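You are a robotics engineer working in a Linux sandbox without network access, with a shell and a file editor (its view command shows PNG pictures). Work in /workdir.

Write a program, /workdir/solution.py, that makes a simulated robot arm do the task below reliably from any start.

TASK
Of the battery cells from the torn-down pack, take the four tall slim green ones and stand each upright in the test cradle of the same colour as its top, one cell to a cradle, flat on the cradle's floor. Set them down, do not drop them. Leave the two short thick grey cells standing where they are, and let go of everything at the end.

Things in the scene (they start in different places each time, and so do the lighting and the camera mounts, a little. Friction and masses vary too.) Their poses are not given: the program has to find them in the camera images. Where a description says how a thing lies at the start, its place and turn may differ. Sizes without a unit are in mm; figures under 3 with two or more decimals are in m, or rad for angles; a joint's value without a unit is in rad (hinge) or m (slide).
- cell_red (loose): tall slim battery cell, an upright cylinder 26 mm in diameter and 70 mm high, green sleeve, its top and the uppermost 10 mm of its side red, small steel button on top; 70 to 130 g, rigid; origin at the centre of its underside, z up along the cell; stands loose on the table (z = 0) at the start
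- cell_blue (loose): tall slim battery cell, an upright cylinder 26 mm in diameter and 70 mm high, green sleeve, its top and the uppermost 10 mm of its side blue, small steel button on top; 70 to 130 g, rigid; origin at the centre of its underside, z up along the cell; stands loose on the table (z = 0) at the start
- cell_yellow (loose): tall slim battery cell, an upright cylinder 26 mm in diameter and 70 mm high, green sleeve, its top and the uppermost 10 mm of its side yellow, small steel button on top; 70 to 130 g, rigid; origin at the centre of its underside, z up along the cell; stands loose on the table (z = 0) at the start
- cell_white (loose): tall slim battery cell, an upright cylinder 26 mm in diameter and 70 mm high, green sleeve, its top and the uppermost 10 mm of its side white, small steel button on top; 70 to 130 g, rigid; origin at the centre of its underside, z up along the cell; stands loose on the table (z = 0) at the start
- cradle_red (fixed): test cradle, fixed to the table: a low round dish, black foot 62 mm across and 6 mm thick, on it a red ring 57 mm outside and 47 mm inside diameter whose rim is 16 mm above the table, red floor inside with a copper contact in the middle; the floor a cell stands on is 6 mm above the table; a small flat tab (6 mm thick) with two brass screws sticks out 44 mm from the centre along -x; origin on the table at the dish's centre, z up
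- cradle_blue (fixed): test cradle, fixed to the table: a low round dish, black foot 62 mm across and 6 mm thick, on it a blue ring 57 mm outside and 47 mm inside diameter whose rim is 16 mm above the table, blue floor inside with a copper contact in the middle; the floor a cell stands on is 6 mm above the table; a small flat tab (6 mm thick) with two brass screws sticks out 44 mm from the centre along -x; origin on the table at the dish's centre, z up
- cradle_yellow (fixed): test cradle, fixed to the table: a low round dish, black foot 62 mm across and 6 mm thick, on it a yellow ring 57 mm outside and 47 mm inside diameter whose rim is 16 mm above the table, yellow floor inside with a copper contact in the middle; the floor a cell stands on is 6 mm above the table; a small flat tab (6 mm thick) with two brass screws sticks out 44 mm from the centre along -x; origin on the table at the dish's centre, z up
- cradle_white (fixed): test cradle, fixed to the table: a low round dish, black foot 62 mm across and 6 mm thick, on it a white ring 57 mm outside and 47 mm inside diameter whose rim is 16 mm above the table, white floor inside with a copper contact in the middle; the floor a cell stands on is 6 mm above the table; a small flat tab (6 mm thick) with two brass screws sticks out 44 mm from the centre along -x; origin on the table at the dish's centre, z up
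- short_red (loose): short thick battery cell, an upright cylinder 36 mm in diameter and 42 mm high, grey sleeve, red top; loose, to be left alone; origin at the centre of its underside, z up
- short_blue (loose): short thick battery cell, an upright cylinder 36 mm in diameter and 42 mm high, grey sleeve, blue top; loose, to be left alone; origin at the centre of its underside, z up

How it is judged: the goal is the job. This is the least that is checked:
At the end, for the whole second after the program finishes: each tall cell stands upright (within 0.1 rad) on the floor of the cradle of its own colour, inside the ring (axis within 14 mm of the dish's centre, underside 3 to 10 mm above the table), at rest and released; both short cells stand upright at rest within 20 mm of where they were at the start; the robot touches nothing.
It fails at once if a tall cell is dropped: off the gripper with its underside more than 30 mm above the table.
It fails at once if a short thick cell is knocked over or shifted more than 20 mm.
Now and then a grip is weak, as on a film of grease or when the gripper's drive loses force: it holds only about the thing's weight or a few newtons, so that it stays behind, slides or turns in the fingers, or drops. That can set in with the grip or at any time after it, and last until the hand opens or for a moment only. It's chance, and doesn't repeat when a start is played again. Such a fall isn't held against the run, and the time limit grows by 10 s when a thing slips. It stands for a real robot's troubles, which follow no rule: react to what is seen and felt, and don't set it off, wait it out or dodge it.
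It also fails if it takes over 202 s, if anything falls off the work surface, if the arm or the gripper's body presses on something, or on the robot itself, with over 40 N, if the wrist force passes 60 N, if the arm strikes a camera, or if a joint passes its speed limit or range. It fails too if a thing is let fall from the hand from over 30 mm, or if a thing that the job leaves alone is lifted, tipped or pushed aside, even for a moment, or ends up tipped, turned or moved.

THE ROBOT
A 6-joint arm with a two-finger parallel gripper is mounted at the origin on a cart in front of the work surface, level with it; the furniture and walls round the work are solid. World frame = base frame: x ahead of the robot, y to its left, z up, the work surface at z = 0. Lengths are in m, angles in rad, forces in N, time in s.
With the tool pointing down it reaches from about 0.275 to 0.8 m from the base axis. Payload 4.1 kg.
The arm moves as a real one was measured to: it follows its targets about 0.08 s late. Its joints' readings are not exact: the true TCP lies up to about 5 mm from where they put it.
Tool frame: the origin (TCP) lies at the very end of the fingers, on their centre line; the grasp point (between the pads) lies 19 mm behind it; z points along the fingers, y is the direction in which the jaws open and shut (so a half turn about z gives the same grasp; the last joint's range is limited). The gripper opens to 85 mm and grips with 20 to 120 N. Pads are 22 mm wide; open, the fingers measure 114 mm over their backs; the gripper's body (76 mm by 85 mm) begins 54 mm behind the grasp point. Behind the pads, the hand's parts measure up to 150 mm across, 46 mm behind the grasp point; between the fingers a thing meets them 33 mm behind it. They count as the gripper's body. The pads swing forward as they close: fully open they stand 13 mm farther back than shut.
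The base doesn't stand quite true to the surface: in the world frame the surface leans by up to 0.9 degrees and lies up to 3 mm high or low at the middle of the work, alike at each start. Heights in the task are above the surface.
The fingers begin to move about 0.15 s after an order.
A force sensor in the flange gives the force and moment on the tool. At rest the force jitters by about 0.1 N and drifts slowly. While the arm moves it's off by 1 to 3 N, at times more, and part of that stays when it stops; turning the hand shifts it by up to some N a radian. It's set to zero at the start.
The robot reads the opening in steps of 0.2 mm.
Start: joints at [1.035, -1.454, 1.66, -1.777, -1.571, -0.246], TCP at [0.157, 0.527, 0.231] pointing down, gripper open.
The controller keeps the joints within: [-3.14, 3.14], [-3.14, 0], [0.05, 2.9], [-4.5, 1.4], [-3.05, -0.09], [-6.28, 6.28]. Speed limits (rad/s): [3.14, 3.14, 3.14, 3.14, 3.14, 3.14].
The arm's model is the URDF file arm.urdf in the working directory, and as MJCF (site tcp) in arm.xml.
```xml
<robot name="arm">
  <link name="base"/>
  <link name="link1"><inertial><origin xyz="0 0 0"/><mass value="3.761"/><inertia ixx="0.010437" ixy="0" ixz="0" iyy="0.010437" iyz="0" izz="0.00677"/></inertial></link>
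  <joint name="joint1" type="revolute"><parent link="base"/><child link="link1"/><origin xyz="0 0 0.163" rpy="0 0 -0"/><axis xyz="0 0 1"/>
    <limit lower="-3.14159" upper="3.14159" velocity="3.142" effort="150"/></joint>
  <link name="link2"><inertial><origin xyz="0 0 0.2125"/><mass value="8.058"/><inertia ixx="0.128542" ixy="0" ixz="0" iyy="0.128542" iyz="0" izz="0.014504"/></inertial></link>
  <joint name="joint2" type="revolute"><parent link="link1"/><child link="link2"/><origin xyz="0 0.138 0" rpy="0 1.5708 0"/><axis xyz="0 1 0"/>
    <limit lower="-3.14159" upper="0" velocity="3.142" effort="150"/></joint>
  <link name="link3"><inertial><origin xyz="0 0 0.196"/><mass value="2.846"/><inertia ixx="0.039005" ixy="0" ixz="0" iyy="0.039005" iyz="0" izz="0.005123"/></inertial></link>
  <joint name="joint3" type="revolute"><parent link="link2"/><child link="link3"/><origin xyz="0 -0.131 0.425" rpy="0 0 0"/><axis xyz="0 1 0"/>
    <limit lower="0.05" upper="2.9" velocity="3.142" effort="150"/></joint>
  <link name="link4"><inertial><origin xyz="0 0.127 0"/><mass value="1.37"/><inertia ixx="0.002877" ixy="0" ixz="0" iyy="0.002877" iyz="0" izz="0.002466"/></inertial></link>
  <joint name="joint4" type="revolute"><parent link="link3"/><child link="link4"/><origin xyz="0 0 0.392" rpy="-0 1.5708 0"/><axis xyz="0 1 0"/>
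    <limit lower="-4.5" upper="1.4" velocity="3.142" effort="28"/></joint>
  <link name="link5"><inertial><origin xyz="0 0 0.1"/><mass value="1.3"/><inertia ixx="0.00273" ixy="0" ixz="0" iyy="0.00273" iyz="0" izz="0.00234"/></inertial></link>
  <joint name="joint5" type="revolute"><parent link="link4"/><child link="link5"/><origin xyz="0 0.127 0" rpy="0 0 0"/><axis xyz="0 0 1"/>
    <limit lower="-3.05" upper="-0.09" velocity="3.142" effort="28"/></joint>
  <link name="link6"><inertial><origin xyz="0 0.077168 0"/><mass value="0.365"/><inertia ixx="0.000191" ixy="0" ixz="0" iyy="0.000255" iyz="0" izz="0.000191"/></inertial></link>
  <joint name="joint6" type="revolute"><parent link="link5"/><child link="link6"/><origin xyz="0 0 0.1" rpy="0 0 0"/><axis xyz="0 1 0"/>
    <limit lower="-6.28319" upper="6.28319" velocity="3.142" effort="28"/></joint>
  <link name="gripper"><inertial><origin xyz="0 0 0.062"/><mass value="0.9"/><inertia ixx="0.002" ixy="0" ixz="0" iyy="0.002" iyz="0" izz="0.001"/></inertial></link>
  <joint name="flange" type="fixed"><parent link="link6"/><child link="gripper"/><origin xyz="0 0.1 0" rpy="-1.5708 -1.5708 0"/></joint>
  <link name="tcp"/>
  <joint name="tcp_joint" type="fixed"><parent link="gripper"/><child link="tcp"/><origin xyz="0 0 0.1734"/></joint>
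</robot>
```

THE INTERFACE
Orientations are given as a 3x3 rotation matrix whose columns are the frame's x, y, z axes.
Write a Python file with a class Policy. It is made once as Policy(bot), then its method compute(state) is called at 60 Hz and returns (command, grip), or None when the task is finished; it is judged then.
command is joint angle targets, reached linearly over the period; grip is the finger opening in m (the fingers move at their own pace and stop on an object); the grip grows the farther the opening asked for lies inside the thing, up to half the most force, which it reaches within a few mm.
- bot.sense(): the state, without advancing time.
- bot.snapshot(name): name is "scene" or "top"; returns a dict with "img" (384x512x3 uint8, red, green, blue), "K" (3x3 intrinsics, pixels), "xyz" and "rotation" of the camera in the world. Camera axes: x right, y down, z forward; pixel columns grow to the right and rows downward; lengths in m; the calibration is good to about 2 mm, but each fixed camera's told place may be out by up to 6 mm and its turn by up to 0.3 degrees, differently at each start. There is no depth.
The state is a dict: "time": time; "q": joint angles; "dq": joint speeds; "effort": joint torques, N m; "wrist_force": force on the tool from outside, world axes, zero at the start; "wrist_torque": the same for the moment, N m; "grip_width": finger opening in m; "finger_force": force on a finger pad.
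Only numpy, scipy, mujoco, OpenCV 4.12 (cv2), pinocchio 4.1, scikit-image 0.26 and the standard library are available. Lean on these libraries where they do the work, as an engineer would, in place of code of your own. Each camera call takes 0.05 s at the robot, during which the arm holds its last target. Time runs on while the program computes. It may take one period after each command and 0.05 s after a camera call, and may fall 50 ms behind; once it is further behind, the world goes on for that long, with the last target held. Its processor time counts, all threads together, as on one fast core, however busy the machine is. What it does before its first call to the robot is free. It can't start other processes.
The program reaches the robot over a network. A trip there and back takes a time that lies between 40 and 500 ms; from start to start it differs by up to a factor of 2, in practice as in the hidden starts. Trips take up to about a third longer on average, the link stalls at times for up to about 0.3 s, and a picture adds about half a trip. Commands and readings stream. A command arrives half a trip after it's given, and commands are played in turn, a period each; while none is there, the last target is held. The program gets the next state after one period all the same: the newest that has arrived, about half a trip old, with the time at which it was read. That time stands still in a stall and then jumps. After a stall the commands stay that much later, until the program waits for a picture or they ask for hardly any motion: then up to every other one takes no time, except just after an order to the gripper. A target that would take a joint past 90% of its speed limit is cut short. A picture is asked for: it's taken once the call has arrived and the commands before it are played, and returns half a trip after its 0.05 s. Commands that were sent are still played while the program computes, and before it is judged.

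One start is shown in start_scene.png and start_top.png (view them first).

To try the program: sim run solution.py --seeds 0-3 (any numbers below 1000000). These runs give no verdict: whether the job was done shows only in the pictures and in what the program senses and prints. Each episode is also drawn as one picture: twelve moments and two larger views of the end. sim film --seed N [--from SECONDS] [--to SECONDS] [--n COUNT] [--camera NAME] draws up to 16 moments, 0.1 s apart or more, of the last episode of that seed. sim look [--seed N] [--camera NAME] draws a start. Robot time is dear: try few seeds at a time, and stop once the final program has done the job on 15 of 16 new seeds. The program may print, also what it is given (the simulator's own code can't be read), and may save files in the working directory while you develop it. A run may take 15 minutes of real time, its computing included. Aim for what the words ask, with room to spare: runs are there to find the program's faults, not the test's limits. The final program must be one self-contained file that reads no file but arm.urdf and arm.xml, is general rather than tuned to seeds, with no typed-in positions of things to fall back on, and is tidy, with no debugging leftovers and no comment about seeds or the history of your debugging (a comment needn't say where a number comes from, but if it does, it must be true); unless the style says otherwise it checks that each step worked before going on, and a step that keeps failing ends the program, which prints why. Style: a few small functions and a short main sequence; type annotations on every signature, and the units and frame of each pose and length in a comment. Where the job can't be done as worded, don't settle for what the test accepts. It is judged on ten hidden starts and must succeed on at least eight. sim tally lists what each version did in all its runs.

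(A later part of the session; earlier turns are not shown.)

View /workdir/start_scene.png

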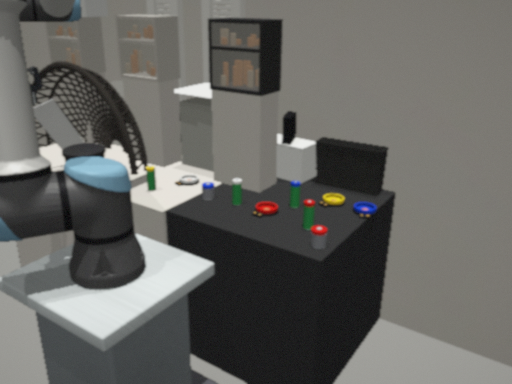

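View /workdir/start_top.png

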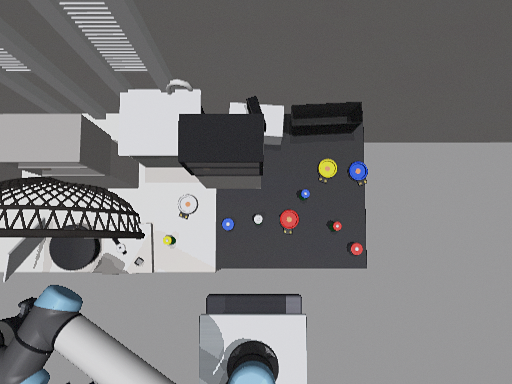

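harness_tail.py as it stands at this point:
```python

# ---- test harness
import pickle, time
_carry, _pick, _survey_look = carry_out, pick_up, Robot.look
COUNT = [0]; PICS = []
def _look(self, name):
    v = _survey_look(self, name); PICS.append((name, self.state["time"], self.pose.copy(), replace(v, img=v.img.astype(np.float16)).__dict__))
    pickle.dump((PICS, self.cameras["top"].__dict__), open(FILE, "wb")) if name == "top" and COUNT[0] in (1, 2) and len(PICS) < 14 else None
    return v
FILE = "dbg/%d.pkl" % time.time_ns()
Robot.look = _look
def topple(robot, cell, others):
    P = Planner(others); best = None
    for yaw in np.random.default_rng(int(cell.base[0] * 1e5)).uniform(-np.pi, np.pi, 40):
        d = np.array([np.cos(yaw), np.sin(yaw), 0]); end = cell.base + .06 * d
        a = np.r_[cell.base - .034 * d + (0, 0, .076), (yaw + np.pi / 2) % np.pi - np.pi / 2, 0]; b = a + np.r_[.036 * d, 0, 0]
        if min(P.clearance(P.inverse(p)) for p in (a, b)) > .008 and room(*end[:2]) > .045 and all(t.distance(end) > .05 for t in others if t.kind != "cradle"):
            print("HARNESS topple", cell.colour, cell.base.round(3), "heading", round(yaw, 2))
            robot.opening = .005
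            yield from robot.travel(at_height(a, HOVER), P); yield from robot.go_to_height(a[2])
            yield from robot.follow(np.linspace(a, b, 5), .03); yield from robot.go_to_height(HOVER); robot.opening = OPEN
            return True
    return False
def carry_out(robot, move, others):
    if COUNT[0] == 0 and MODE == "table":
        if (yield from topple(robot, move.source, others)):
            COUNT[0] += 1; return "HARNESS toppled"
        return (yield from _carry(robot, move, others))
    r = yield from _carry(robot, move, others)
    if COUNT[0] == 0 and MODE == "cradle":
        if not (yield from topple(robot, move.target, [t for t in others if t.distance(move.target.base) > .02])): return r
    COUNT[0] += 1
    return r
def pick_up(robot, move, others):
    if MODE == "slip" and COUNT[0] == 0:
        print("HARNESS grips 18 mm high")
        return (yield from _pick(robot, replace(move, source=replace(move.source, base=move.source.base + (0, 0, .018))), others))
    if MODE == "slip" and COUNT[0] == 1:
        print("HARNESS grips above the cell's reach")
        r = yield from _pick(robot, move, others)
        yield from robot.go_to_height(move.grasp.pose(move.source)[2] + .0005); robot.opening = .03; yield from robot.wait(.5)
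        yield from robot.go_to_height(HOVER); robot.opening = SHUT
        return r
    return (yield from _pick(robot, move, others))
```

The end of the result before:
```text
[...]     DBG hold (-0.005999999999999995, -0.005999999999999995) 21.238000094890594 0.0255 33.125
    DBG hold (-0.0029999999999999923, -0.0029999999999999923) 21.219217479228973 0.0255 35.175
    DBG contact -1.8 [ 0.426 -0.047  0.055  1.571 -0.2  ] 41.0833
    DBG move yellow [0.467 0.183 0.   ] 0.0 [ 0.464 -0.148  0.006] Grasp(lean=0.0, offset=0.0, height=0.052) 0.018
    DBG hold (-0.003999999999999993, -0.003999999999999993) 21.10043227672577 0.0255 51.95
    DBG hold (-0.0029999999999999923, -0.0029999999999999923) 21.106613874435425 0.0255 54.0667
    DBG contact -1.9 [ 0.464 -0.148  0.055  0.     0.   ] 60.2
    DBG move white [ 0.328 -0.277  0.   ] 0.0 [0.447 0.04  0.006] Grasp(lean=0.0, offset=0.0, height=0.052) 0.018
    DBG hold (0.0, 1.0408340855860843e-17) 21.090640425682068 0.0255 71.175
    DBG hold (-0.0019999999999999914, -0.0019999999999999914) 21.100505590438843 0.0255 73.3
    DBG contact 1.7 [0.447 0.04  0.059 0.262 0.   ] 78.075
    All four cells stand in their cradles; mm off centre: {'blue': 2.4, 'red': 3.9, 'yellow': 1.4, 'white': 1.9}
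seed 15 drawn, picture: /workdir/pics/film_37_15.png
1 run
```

```bash
cd /workdir; python - <<'E'
s=open('harness_tail.py').read()
s=s.replace("a + np.r_[.036 * d, 0, 0]","a + np.r_[.055 * d, 0, 0]").replace("np.linspace(a, b, 5), .03","np.linspace(a, b, 5), .3").replace("(0, 0, .076)","(0, 0, .080)")
s=s.replace("            robot.opening = .005\n","            robot.opening = .005; WHO.append(cell.colour)\n").replace("COUNT = [0];","WHO = []; COUNT = [0];")
s+='''
_choose = choose_move
def choose_move(todo, cradles, things, pose):
    if WHO and WHO[0] not in [c.colour for c in todo]: raise Failure("HARNESS: toppled cell is seated")
    print("DBG todo", [(c.colour, c.base.round(3), round(c.yaw, 2), round(c.pitch, 2)) for c in todo if c.colour in WHO])
    mine = [c for c in todo if c.colour in WHO and c.pitch == 0]
    return _choose(mine or todo, cradles, things, pose)
'''
open('harness_tail.py','w').write(s)
E
rm dbg/*; for m in table cradle; do (cat solution.py; echo "MODE='$m'"; cat harness_tail.py) > h_$m.py; done
sim run h_table.py --seeds 12-13 | cut -c1-220;  sim run h_cradle.py --seeds 15 | cut -c1-220
```

```text
seed 12: ran (53.79 s, 0.67 s of it while the program computed)
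  peaks (forces smoothed over 0.04 s; joint_speed as a share of its limit): {'wrist_N': 19.97, 'joint_speed': 0.5}
  printed:
    DBG todo []
    DBG move red [ 0.513 -0.301  0.   ] 0.0 [ 0.42  -0.092  0.006] Grasp(lean=0.0, offset=0.0, height=0.052) 0.018
    HARNESS topple red [ 0.513 -0.301  0.   ] heading 2.25
    red cell: HARNESS toppled
    DBG todo [('red', array([ 0.503, -0.287,  0.013]), 2.25, np.float64(1.57))]
    DBG move red [ 0.503 -0.287  0.013] 1.57 [ 0.509 -0.266  0.   ] Grasp(lean=np.float64(-0.9207963267948965), offset=np.float64(-0.010782642635528496), height=0.04) 0.018
    DBG hold (0.0, 0.0) 15.952231585979462 0.025296 24.9667
    DBG hold (1.0408340855860843e-17, 1.0408340855860843e-17) 15.970441997051239 0.025296 27.9
    DBG contact 2.1 [ 0.517 -0.274  0.041  2.356 -0.921] 30.525
    DBG todo [('red', array([ 0.511, -0.268,  0.   ]), 0.0, 0.0)]
    DBG move red [ 0.511 -0.268  0.   ] 0.0 [ 0.42  -0.092  0.006] Grasp(lean=0.0, offset=0.0, height=0.052) 0.018
    DBG hold (-0.0009999999999999905, -0.0009999999999999905) 21.123327612876892 0.0255 43.0
    DBG hold (-0.0029999999999999923, -0.0029999999999999923) 21.132374703884125 0.0255 44.4917
    DBG contact 0.6 [ 0.42  -0.092  0.057  0.     0.   ] 48.075
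    Stopped: HARNESS: toppled cell is seated
seed 13: ran (107.11 s, 1.1 s of it while the program computed)
  peaks (forces smoothed over 0.04 s; joint_speed as a share of its limit): {'wrist_N': 30.98, 'joint_speed': 0.49}
  printed:
    DBG todo []
    DBG move white [ 0.427 -0.262  0.   ] 0.0 [ 0.463 -0.051  0.006] Grasp(lean=0.0, offset=0.0, height=0.052) 0.018
    HARNESS topple white [ 0.427 -0.262  0.   ] heading 1.19
    white cell: HARNESS toppled
    DBG todo [('white', array([ 0.434, -0.245,  0.013]), 1.16, np.float64(1.57))]
    DBG move blue [0.428 0.079 0.   ] 0.0 [ 0.595 -0.318  0.006] Grasp(lean=0.0, offset=0.0, height=0.052) 0.018
    DBG hold (-0.003999999999999993, -0.003999999999999993) 21.095062494277954 0.0255 21.9917
    DBG hold (1.0408340855860843e-17, 1.0408340855860843e-17) 21.13985002040863 0.0255 24.8167
    DBG contact -1.4 [ 0.595 -0.318  0.055  0.     0.   ] 31.1583
    DBG todo [('white', array([ 0.434, -0.245,  0.013]), 1.15, np.float64(1.57))]
    DBG move white [ 0.434 -0.245  0.013] 1.57 [ 0.384 -0.001  0.013] Grasp(lean=np.float64(-1.9707963267948965), offset=np.float64(-0.014783760651449974), height=0.008) 0.0093
    DBG hold (0.0, 0.0) 15.022895336151123 0.025296 52.5167
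    DBG hold (0.0, 0.0) 15.027629435062408 0.025296 54.1
    DBG contact 1.0 [ 0.384  0.007  0.028  1.571 -0.4  ] 59.1083
    DBG todo [('white', array([0.386, 0.   , 0.013]), 1.6, np.float64(1.57))]
    DBG move white [0.386 0.    0.013] 1.57 [0.384 0.059 0.   ] Grasp(lean=np.float64(-0.7707963267948965), offset=np.float64(-0.010128344477490893), height=0.04) 0.018
    DBG hold (0.0, 0.0) 16.264039278030396 0.025296 78.0
    DBG hold (0.002000000000000012, 0.002000000000000012) 16.262603402137756 0.025296 80.4083
    DBG contact 4.4 [ 0.384  0.049  0.043  1.571 -0.771] 82.8083
    DBG todo [('white', array([0.385, 0.058, 0.   ]), 0.0, 0.0)]
    DBG move white [0.385 0.058 0.   ] 0.0 [ 0.463 -0.051  0.006] Grasp(lean=0.0, offset=0.0, height=0.052) 0.018
    DBG hold (-0.0029999999999999923, -0.0029999999999999923) 21.111285388469696 0.0255 94.225
    DBG hold (-0.0029999999999999923, -0.0029999999999999923) 21.123290061950684 0.0255 95.7667
    DBG contact -0.4 [ 0.463 -0.051  0.056  0.     0.   ] 100.6083
    Stopped: HARNESS: toppled cell is seated
seed 12 drawn, picture: /workdir/pics/film_39_12.png
seed 13 drawn, picture: /workdir/pics/film_39_13.png
2 run
seed 15: ran (73.57 s, 0.71 s of it while the program computed)
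  peaks (forces smoothed over 0.04 s; joint_speed as a share of its limit): {'wrist_N': 23.36, 'joint_speed': 0.5}
  printed:
    DBG todo []
    DBG move red [ 0.512 -0.243  0.   ] 0.0 [ 0.551 -0.162  0.006] Grasp(lean=0.0, offset=0.0, height=0.052) 0.018
    DBG hold (0.0010000000000000113, 0.0010000000000000113) 21.100610196590424 0.0255 12.0917
    DBG hold (-0.0009999999999999905, -0.0009999999999999905) 21.111225485801697 0.0255 13.4333
    DBG contact 0.4 [ 0.551 -0.162  0.057  0.     0.   ] 17.6167
    HARNESS topple red [ 0.551 -0.162  0.006] heading 2.96
    DBG todo [('red', array([ 0.547, -0.164,  0.029]), 2.93, np.float64(1.57))]
    DBG move red [ 0.547 -0.164  0.029] 1.57 [0.359 0.134 0.   ] Grasp(lean=np.float64(-1.0707963267948966), offset=np.float64(-0.014947749600563318), height=0.04) 0.0121
    DBG hold (0.0, 0.0) 14.487314075231552 0.025296 41.6583
    DBG hold (0.002000000000000012, 0.002000000000000012) 14.51548308134079 0.025296 44.3333
    DBG contact 6.6 [ 0.366  0.121  0.045  2.094 -1.071] 47.1417
    DBG todo [('red', array([0.358, 0.133, 0.   ]), 0.0, 0.0)]
    DBG move red [0.358 0.133 0.   ] 0.0 [ 0.551 -0.162  0.006] Grasp(lean=0.0, offset=0.0, height=0.052) 0.018
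    DBG hold (-0.004999999999999994, -0.004999999999999994) 21.10089808702469 0.0255 58.4833
    DBG hold (-0.0019999999999999914, -0.0019999999999999914) 21.114311814308167 0.0255 60.8833
    DBG contact -1.2 [ 0.551 -0.162  0.056  0.     0.   ] 66.5833
    Stopped: HARNESS: toppled cell is seated
seed 15 drawn, picture: /workdir/pics/film_40_15.png
1 run
```

```bash
cd /workdir; sim film --seed 13 --from 44 --to 86 --n 16; sim film --seed 15 --from 34 --to 50 --n 12; sim tally
```

```text
picture: /workdir/pics/part_0_13.png
picture: /workdir/pics/part_1_15.png
version 1, cap.py: 2 runs, on seeds 0-1; peak wrist force 0 N, highest fall 0 mm, largest shift of a thing to be left alone 0 mm
version 2, cap.py: 14 runs, on seeds 2-15; peak wrist force 0 N, highest fall 0 mm, largest shift of a thing to be left alone 0 mm
version 3, exp1.py: 1 runs, on seeds 0; peak wrist force 19 N, highest fall 0 mm, largest shift of a thing to be left alone 0 mm
version 4, solution.py: 4 runs, on seeds 0-3; peak wrist force 0 N, highest fall 0 mm, largest shift of a thing to be left alone 0 mm
version 5, solution.py: 4 runs, on seeds 0-3; peak wrist force 26 N, highest fall 0 mm, largest shift of a thing to be left alone 0 mm
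version 6, solution.py: 8 runs, on seeds 4-11; peak wrist force 22 N, highest fall 0 mm, largest shift of a thing to be left alone 0 mm
version 7, h_table.py: 2 runs, on seeds 12-13; peak wrist force 20 N, highest fall 0 mm, largest shift of a thing to be left alone 0 mm
version 8, h_slip.py: 1 runs, on seeds 14; peak wrist force 18 N, highest fall 0 mm, largest shift of a thing to be left alone 0 mm
version 9, h_cradle.py: 1 runs, on seeds 15; peak wrist force 22 N, highest fall 0 mm, largest shift of a thing to be left alone 0 mm
version 10, h_table.py: 2 runs, on seeds 12-13; peak wrist force 31 N, highest fall 0 mm, largest shift of a thing to be left alone 0 mm
version 11, h_cradle.py: 1 runs, on seeds 15; peak wrist force 23 N, highest fall 0 mm, largest shift of a thing to be left alone 0 mm
The program as it stands hasn't run.
```

View /workdir/pics/part_0_13.png

View /workdir/pics/part_1_15.png

```bash
cd /workdir; sed -n '/^# -* acting/,$p' solution.py
```

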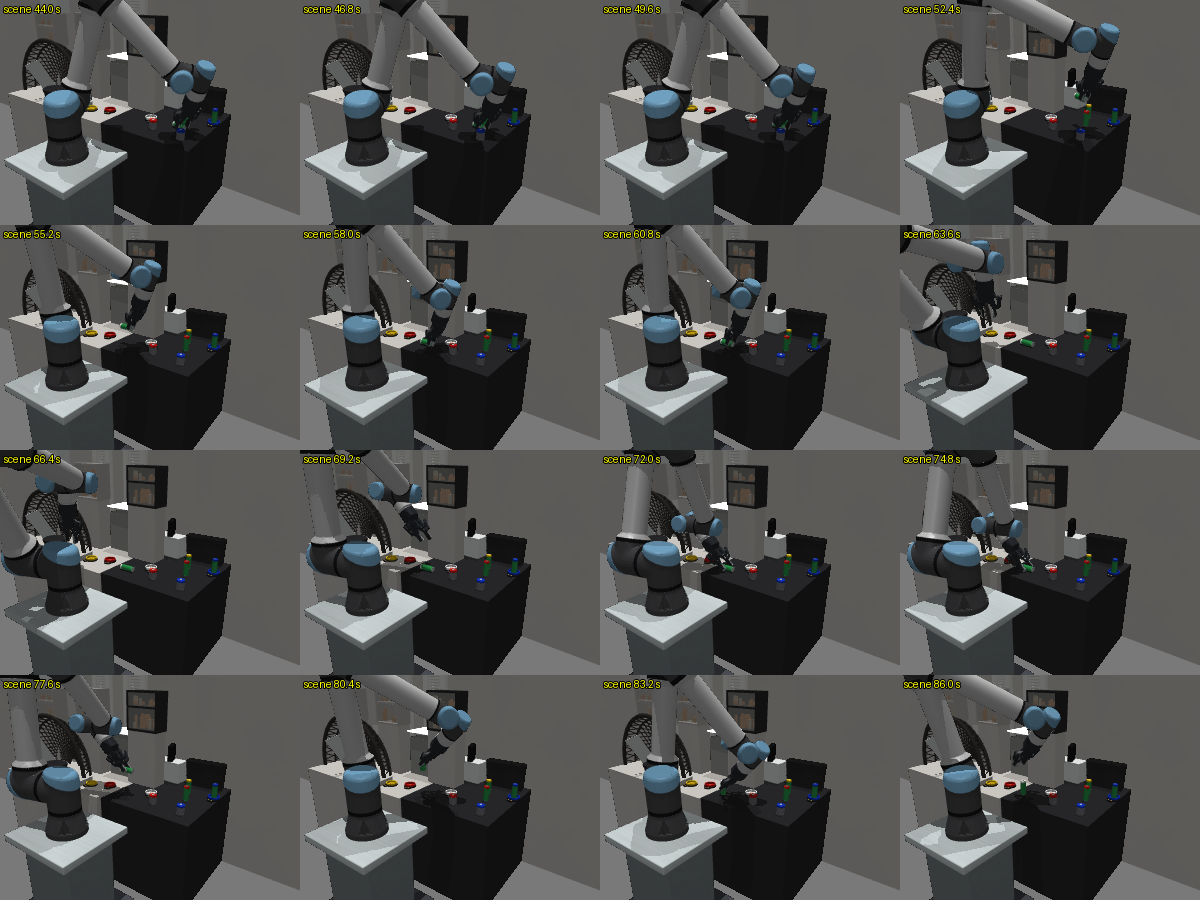

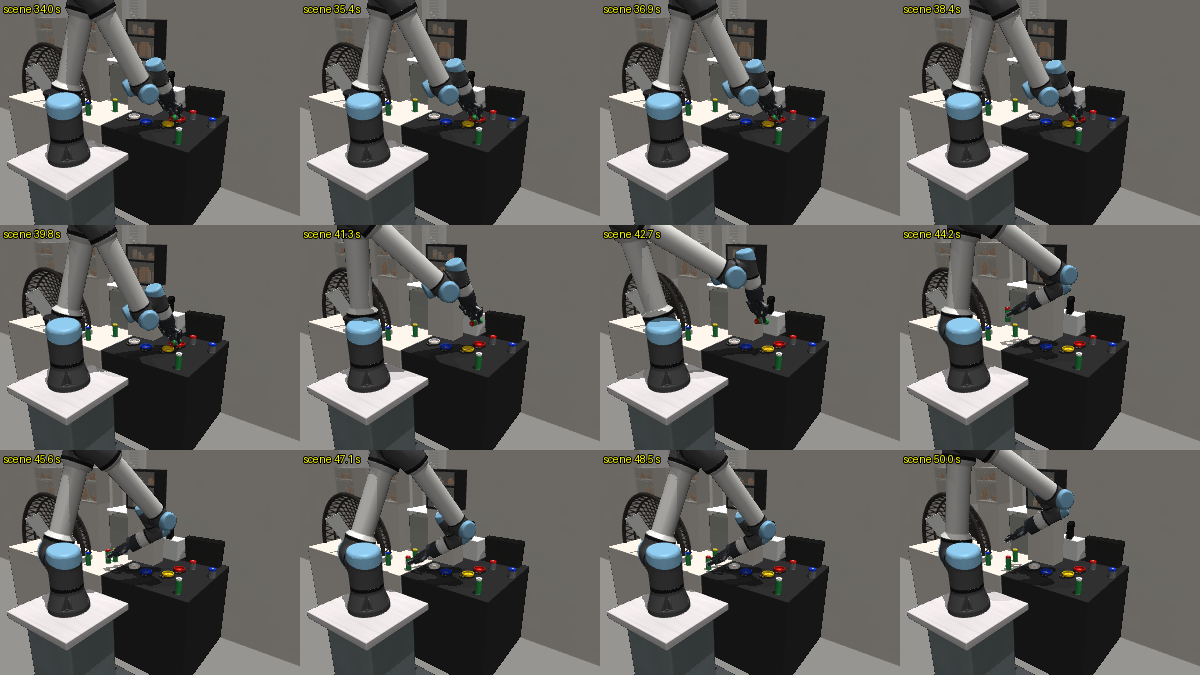

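```text
# ---------------------------------------------------------------- acting

class Robot:
    """The arm's targets, its newest readings and its cameras."""

    def __init__(self, bot: Any) -> None:
        self.bot = bot
        self.state = bot.sense()
        self.planner = Planner([])
        self.q = np.array(self.state["q"])  # rad, joint targets
        self.opening = OPEN  # m
        point, rotation = self.planner.forward(self.q)
        self.pose = np.r_[point, np.arctan2(rotation[1, 0], rotation[0, 0]), 0.]
        shots = {name: bot.snapshot(name) for name in ("top", "scene")}
        self.cameras = {name: View(**shot | {"img": balanced(shot["img"])})
                        for name, shot in shots.items()}  # each keeps its first picture

    def look(self, name: str) -> View:
        """A new picture, with the camera's corrected calibration."""
        return replace(self.cameras[name], img=balanced(self.bot.snapshot(name)["img"]))

    def sensed_height(self) -> float:
        """Height of the grasp point (m, world) in the newest reading."""
        return float(self.planner.forward(self.state["q"])[0][2])

    def holds(self) -> bool:
        return self.state["finger_force"] > 8 and .022 < self.state["grip_width"] < .030

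    def wait(self, seconds: float) -> Steps:
        for _ in range(round(seconds * RATE)):
            yield

    def settle(self) -> Steps:
        """Wait until the readings show the arm at rest on its target."""
        for _ in range(3 * RATE):
            if np.abs(self.state["q"] - self.q).max() < .002 and np.abs(self.state["dq"]).max() < .02:
                return
            yield
        raise Failure("the arm does not reach its target")

    def follow(self, poses: Array, speed: float) -> Steps:
        """Go smoothly along poses; at most `speed` m/s at the hand and 1.7 rad/s at a joint."""
        path = self.planner.trace(poses, self.q)
        if path is None:
            raise Failure(f"{poses[-1].round(3)} is out of reach")
        spans = np.maximum(np.linalg.norm(np.diff(poses[:, :3], axis=0), axis=1) / speed,
                           np.abs(np.diff(path, axis=0)).max(1) / 1.7) + 1e-6  # s at full speed
        spline = CubicSpline(np.r_[0, np.cumsum(spans)] / spans.sum(), path)
        phase = np.linspace(0, np.pi, round(RATE * (np.pi / 2 * spans.sum() + .25)))
        for self.q in spline((1 - np.cos(phase)) / 2):
            yield
        self.pose = poses[-1]

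    def travel(self, goal: Array, planner: Planner) -> Steps:
        yield from self.follow(planner.route(self.pose, goal, self.q), .5)

    def go_to_height(self, z: float) -> Steps:
        """Move the grasp point straight up or down to z (m, world)."""
        yield from self.follow(np.linspace(self.pose, at_height(self.pose, z), 8), .2)

    def feel_down(self, lowest: float) -> Steps:
        """Creep down to `lowest` (m, world); returns the height of first contact, or None.

        The target is never more than 1.2 mm below the sensed height, which bounds the force
        however late the readings come.
        """
        yield from self.settle()
        rest = self.state["wrist_force"][2]
        while (height := self.sensed_height()) > lowest + .0005:
            if self.state["wrist_force"][2] - rest > 3.5:
                return height
            z = np.clip(height - .0012, max(lowest, self.pose[2] - .012 / RATE), self.pose[2])
            self.pose = at_height(self.pose, z)
            self.q = self.planner.inverse(self.pose, self.q)
            yield
        return None

    def close(self) -> Steps:
        """Shut the fingers; returns whether they hold a cell firmly."""
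        self.opening = SHUT
        for _ in range(2 * RATE):
            yield
            if self.holds():
                return True
        return False

    def release(self) -> Steps:
        """Open the fingers and rise to transit height."""
        self.opening = OPEN
        for _ in range(3 * RATE):
            yield
            if self.state["grip_width"] > OPEN - .008:
                return (yield from self.go_to_height(HOVER))
        raise Failure("the gripper does not open")


def calibrate_top(robot: Robot) -> Steps:
    """Show the wrist's cap to the top camera and correct the camera's pose to match the arm."""
    sightings = []
    yield from robot.travel(np.r_[PARK, 0., 0.], robot.planner)
    for x, y in CALIBRATION_STOPS:
        yield from robot.travel(np.array([x, y, HOVER, 0., 0.]), robot.planner)
        yield from robot.wait(.15)
        top = robot.look("top")
        cap = robot.pose[:3] + (0, 0, WRIST_CAP)
        sightings += [(cap, top.project(centre))
                      for centre, _ in blobs(top, "wrist cap", cap[2], .068, .086)
                      if np.linalg.norm(centre - cap) < .025]
    if len(sightings) < 2:
        raise Failure("the top camera does not see the wrist")
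    robot.cameras["top"] = align_top(robot.cameras["top"], sightings)


def survey(robot: Robot, cradles: dict[str, Thing], things: list[Thing]) -> Steps:
    """Draw the arm out of view and find all four cells, at rest."""
    yield from robot.travel(np.r_[PARK, 0., 0.], Planner(things))
    earlier: dict[str, Thing] = {}
    for _ in range(8):
        top = robot.look("top")
        cells = find_standing(top, robot.look("scene"), cradles)
        missing = [colour for colour in COLOURS if colour not in cells]
        fallen = find_fallen(top, robot.cameras["top"], missing, cradles)
        if all(colour in fallen and colour in earlier
               and fallen[colour].distance(earlier[colour].base) < .002 for colour in missing):
            return cells | fallen
        earlier = fallen
    raise Failure(f"not found at rest on the table: the {' and '.join(missing)} cell")


def pick_up(robot: Robot, move: Move, others: list[Thing]) -> Steps:
    """Grip the cell and lift it; returns False, with the hand open, if the grip is not firm."""
    pose = move.grasp.pose(move.source)
    yield from robot.travel(at_height(pose, HOVER), Planner([*others, move.source]))
    if move.source.pitch == 0:
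        yield from robot.go_to_height(pose[2])
    else:  # the fingertips have to come close to the table, so feel for it
        yield from robot.go_to_height(pose[2] + .006)
        contact = yield from robot.feel_down(pose[2] - .008)
        yield from robot.go_to_height(pose[2] if contact is None else contact + .004)
    if not (yield from robot.close()):
        yield from robot.release()
        return False
    yield from robot.go_to_height(HOVER)
    return True


def check_hold(robot: Robot, move: Move, cell: Thing, others: list[Thing]) -> Steps:
    """Least and most (m) that the cell has slid down in the hand over `cell`; None if lost."""
    slide = (0., 0.)
    if cell.pitch == 0:
        yield from robot.wait(.15)
        base = cell.base + (0, 0, robot.pose[2] - move.grasp.pose(cell)[2])  # m, world
        slide = measure_slide(robot.look("scene"), base, [t for t in others if t.kind == "cell"])
    yield from robot.settle()
    print("DBG hold", slide, robot.state["finger_force"], robot.state["grip_width"], robot.state["time"])
    if slide is None and robot.state["finger_force"] > .1:
        return 0., .040  # felt but not seen: it may hang as low as the pads allow
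    return slide


def set_down(robot: Robot, height: float, doubt: float, slide: tuple[float, float]) -> Steps:
    """Lower the cell until it is felt to land, which should be at `height` +- `doubt`.

    `height` is the grasp point's (m, world); `slide` is from check_hold. A weak grip yields
    without a felt contact, but the cell has landed by the end of the range all the same.
    """
    highest = height + doubt + (slide[1] + .003 if slide[1] > .004 else 0.)
    yield from robot.go_to_height(highest + .002)
    contact = yield from robot.feel_down(height - doubt)
    print("DBG contact", contact and round(1000 * (contact - height), 1), robot.pose.round(3), robot.state["time"])
    if contact is not None:
        yield from robot.go_to_height(contact)


def carry_out(robot: Robot, move: Move, others: list[Thing]) -> Steps:
    """Make one move; returns what went wrong, or None. The hand ends open and raised."""
    if not (yield from pick_up(robot, move, others)):
        return "no firm grip"
    trouble, place = None, move.source
    slide = yield from check_hold(robot, move, place, others)
    if slide is not None and (slide[0] > .006 or not robot.holds()):
        trouble = "it slips, so it is put back"
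    elif slide is not None:
        place = move.target
        yield from robot.travel(at_height(move.grasp.pose(place), HOVER), Planner(others, move.grasp))
        slide = yield from check_hold(robot, move, place, others)
    if slide is None:
        trouble = "it is no longer in the hand"
    else:
        doubt = .003 + TABLE_LEAN * place.distance(move.source.base)  # m
        yield from set_down(robot, move.grasp.pose(place)[2], doubt, slide)
    yield from robot.release()
    return trouble


def is_seated(cell: Thing, cradle: Thing) -> bool:
    return cell.pitch == 0 and cell.distance(cradle.base) < PLAY


def job(robot: Robot) -> Steps:
    """The main sequence."""
    yield from calibrate_top(robot)
    cradles = find_cradles(robot.cameras["top"])
    fixtures = [*cradles.values(), *find_shorts(robot.cameras["top"])]
    cells = find_standing(robot.cameras["top"], robot.cameras["scene"], cradles)
    if len(cells) < len(COLOURS):
        cells = yield from survey(robot, cradles, fixtures)
    robot.cameras["scene"] = align_scene(robot.cameras["scene"], cells.values())
    tries = dict.fromkeys(COLOURS, 0)
    while todo := [cell for colour, cell in cells.items() if not is_seated(cell, cradles[colour])]:
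        move, others = choose_move(todo, cradles, [*fixtures, *cells.values()], robot.pose)
        colour = move.source.colour
        tries[colour] += 1
        if tries[colour] > MAX_TRIES:
            raise Failure(f"the {colour} cell is not in its cradle after {MAX_TRIES} tries")
        print("DBG move", colour, move.source.base.round(3), round(move.source.pitch, 2), move.target.base.round(3), move.grasp, round(move.gap, 4))
        trouble = yield from carry_out(robot, move, others)
        if trouble:
            print(f"{colour} cell: {trouble}")
        cells = yield from survey(robot, cradles, others)
    print("All four cells stand in their cradles; mm off centre:",
          {colour: round(1000 * cell.distance(cradles[colour].base), 1) for colour, cell in cells.items()})


def choose_move(todo: list[Thing], cradles: dict[str, Thing], things: list[Thing],
                pose: Array) -> tuple[Move, list[Thing]]:
    """The next move and the things it must avoid: the nearest cell that has room to be moved."""
    options = []
    for cell in sorted(todo, key=lambda cell: (cell.pitch == 0, cell.distance(pose))):
        cradle = cradles[cell.colour]
        others = [thing for thing in things if thing is not cell]
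        if cell.pitch == 0 and any(t.kind == "cell" and cradle.distance(t.point((0, 0, .035))) < .05
                                   for t in others):
            continue
        options.append((plan_move(cell, cradle, others, pose[3]), others))
        if options[-1][0].gap > AMPLE / 2:
            break
    if not options or max(move.gap for move, _ in options) < LEAST:
        raise Failure("there is no room for the hand to move any cell that is left")
    return max(options, key=lambda option: option[0].gap)


class Policy:
    def __init__(self, bot: Any) -> None:
        self.robot = Robot(bot)
        self.steps = job(self.robot)

    def compute(self, state: dict[str, Any]) -> tuple[Array, float] | None:
        self.robot.state = state
        try:
            next(self.steps)
        except StopIteration:
            return None
        except Failure as failure:
            print(f"Stopped: {failure}")
            return None
        return self.robot.q, self.robot.opening
```

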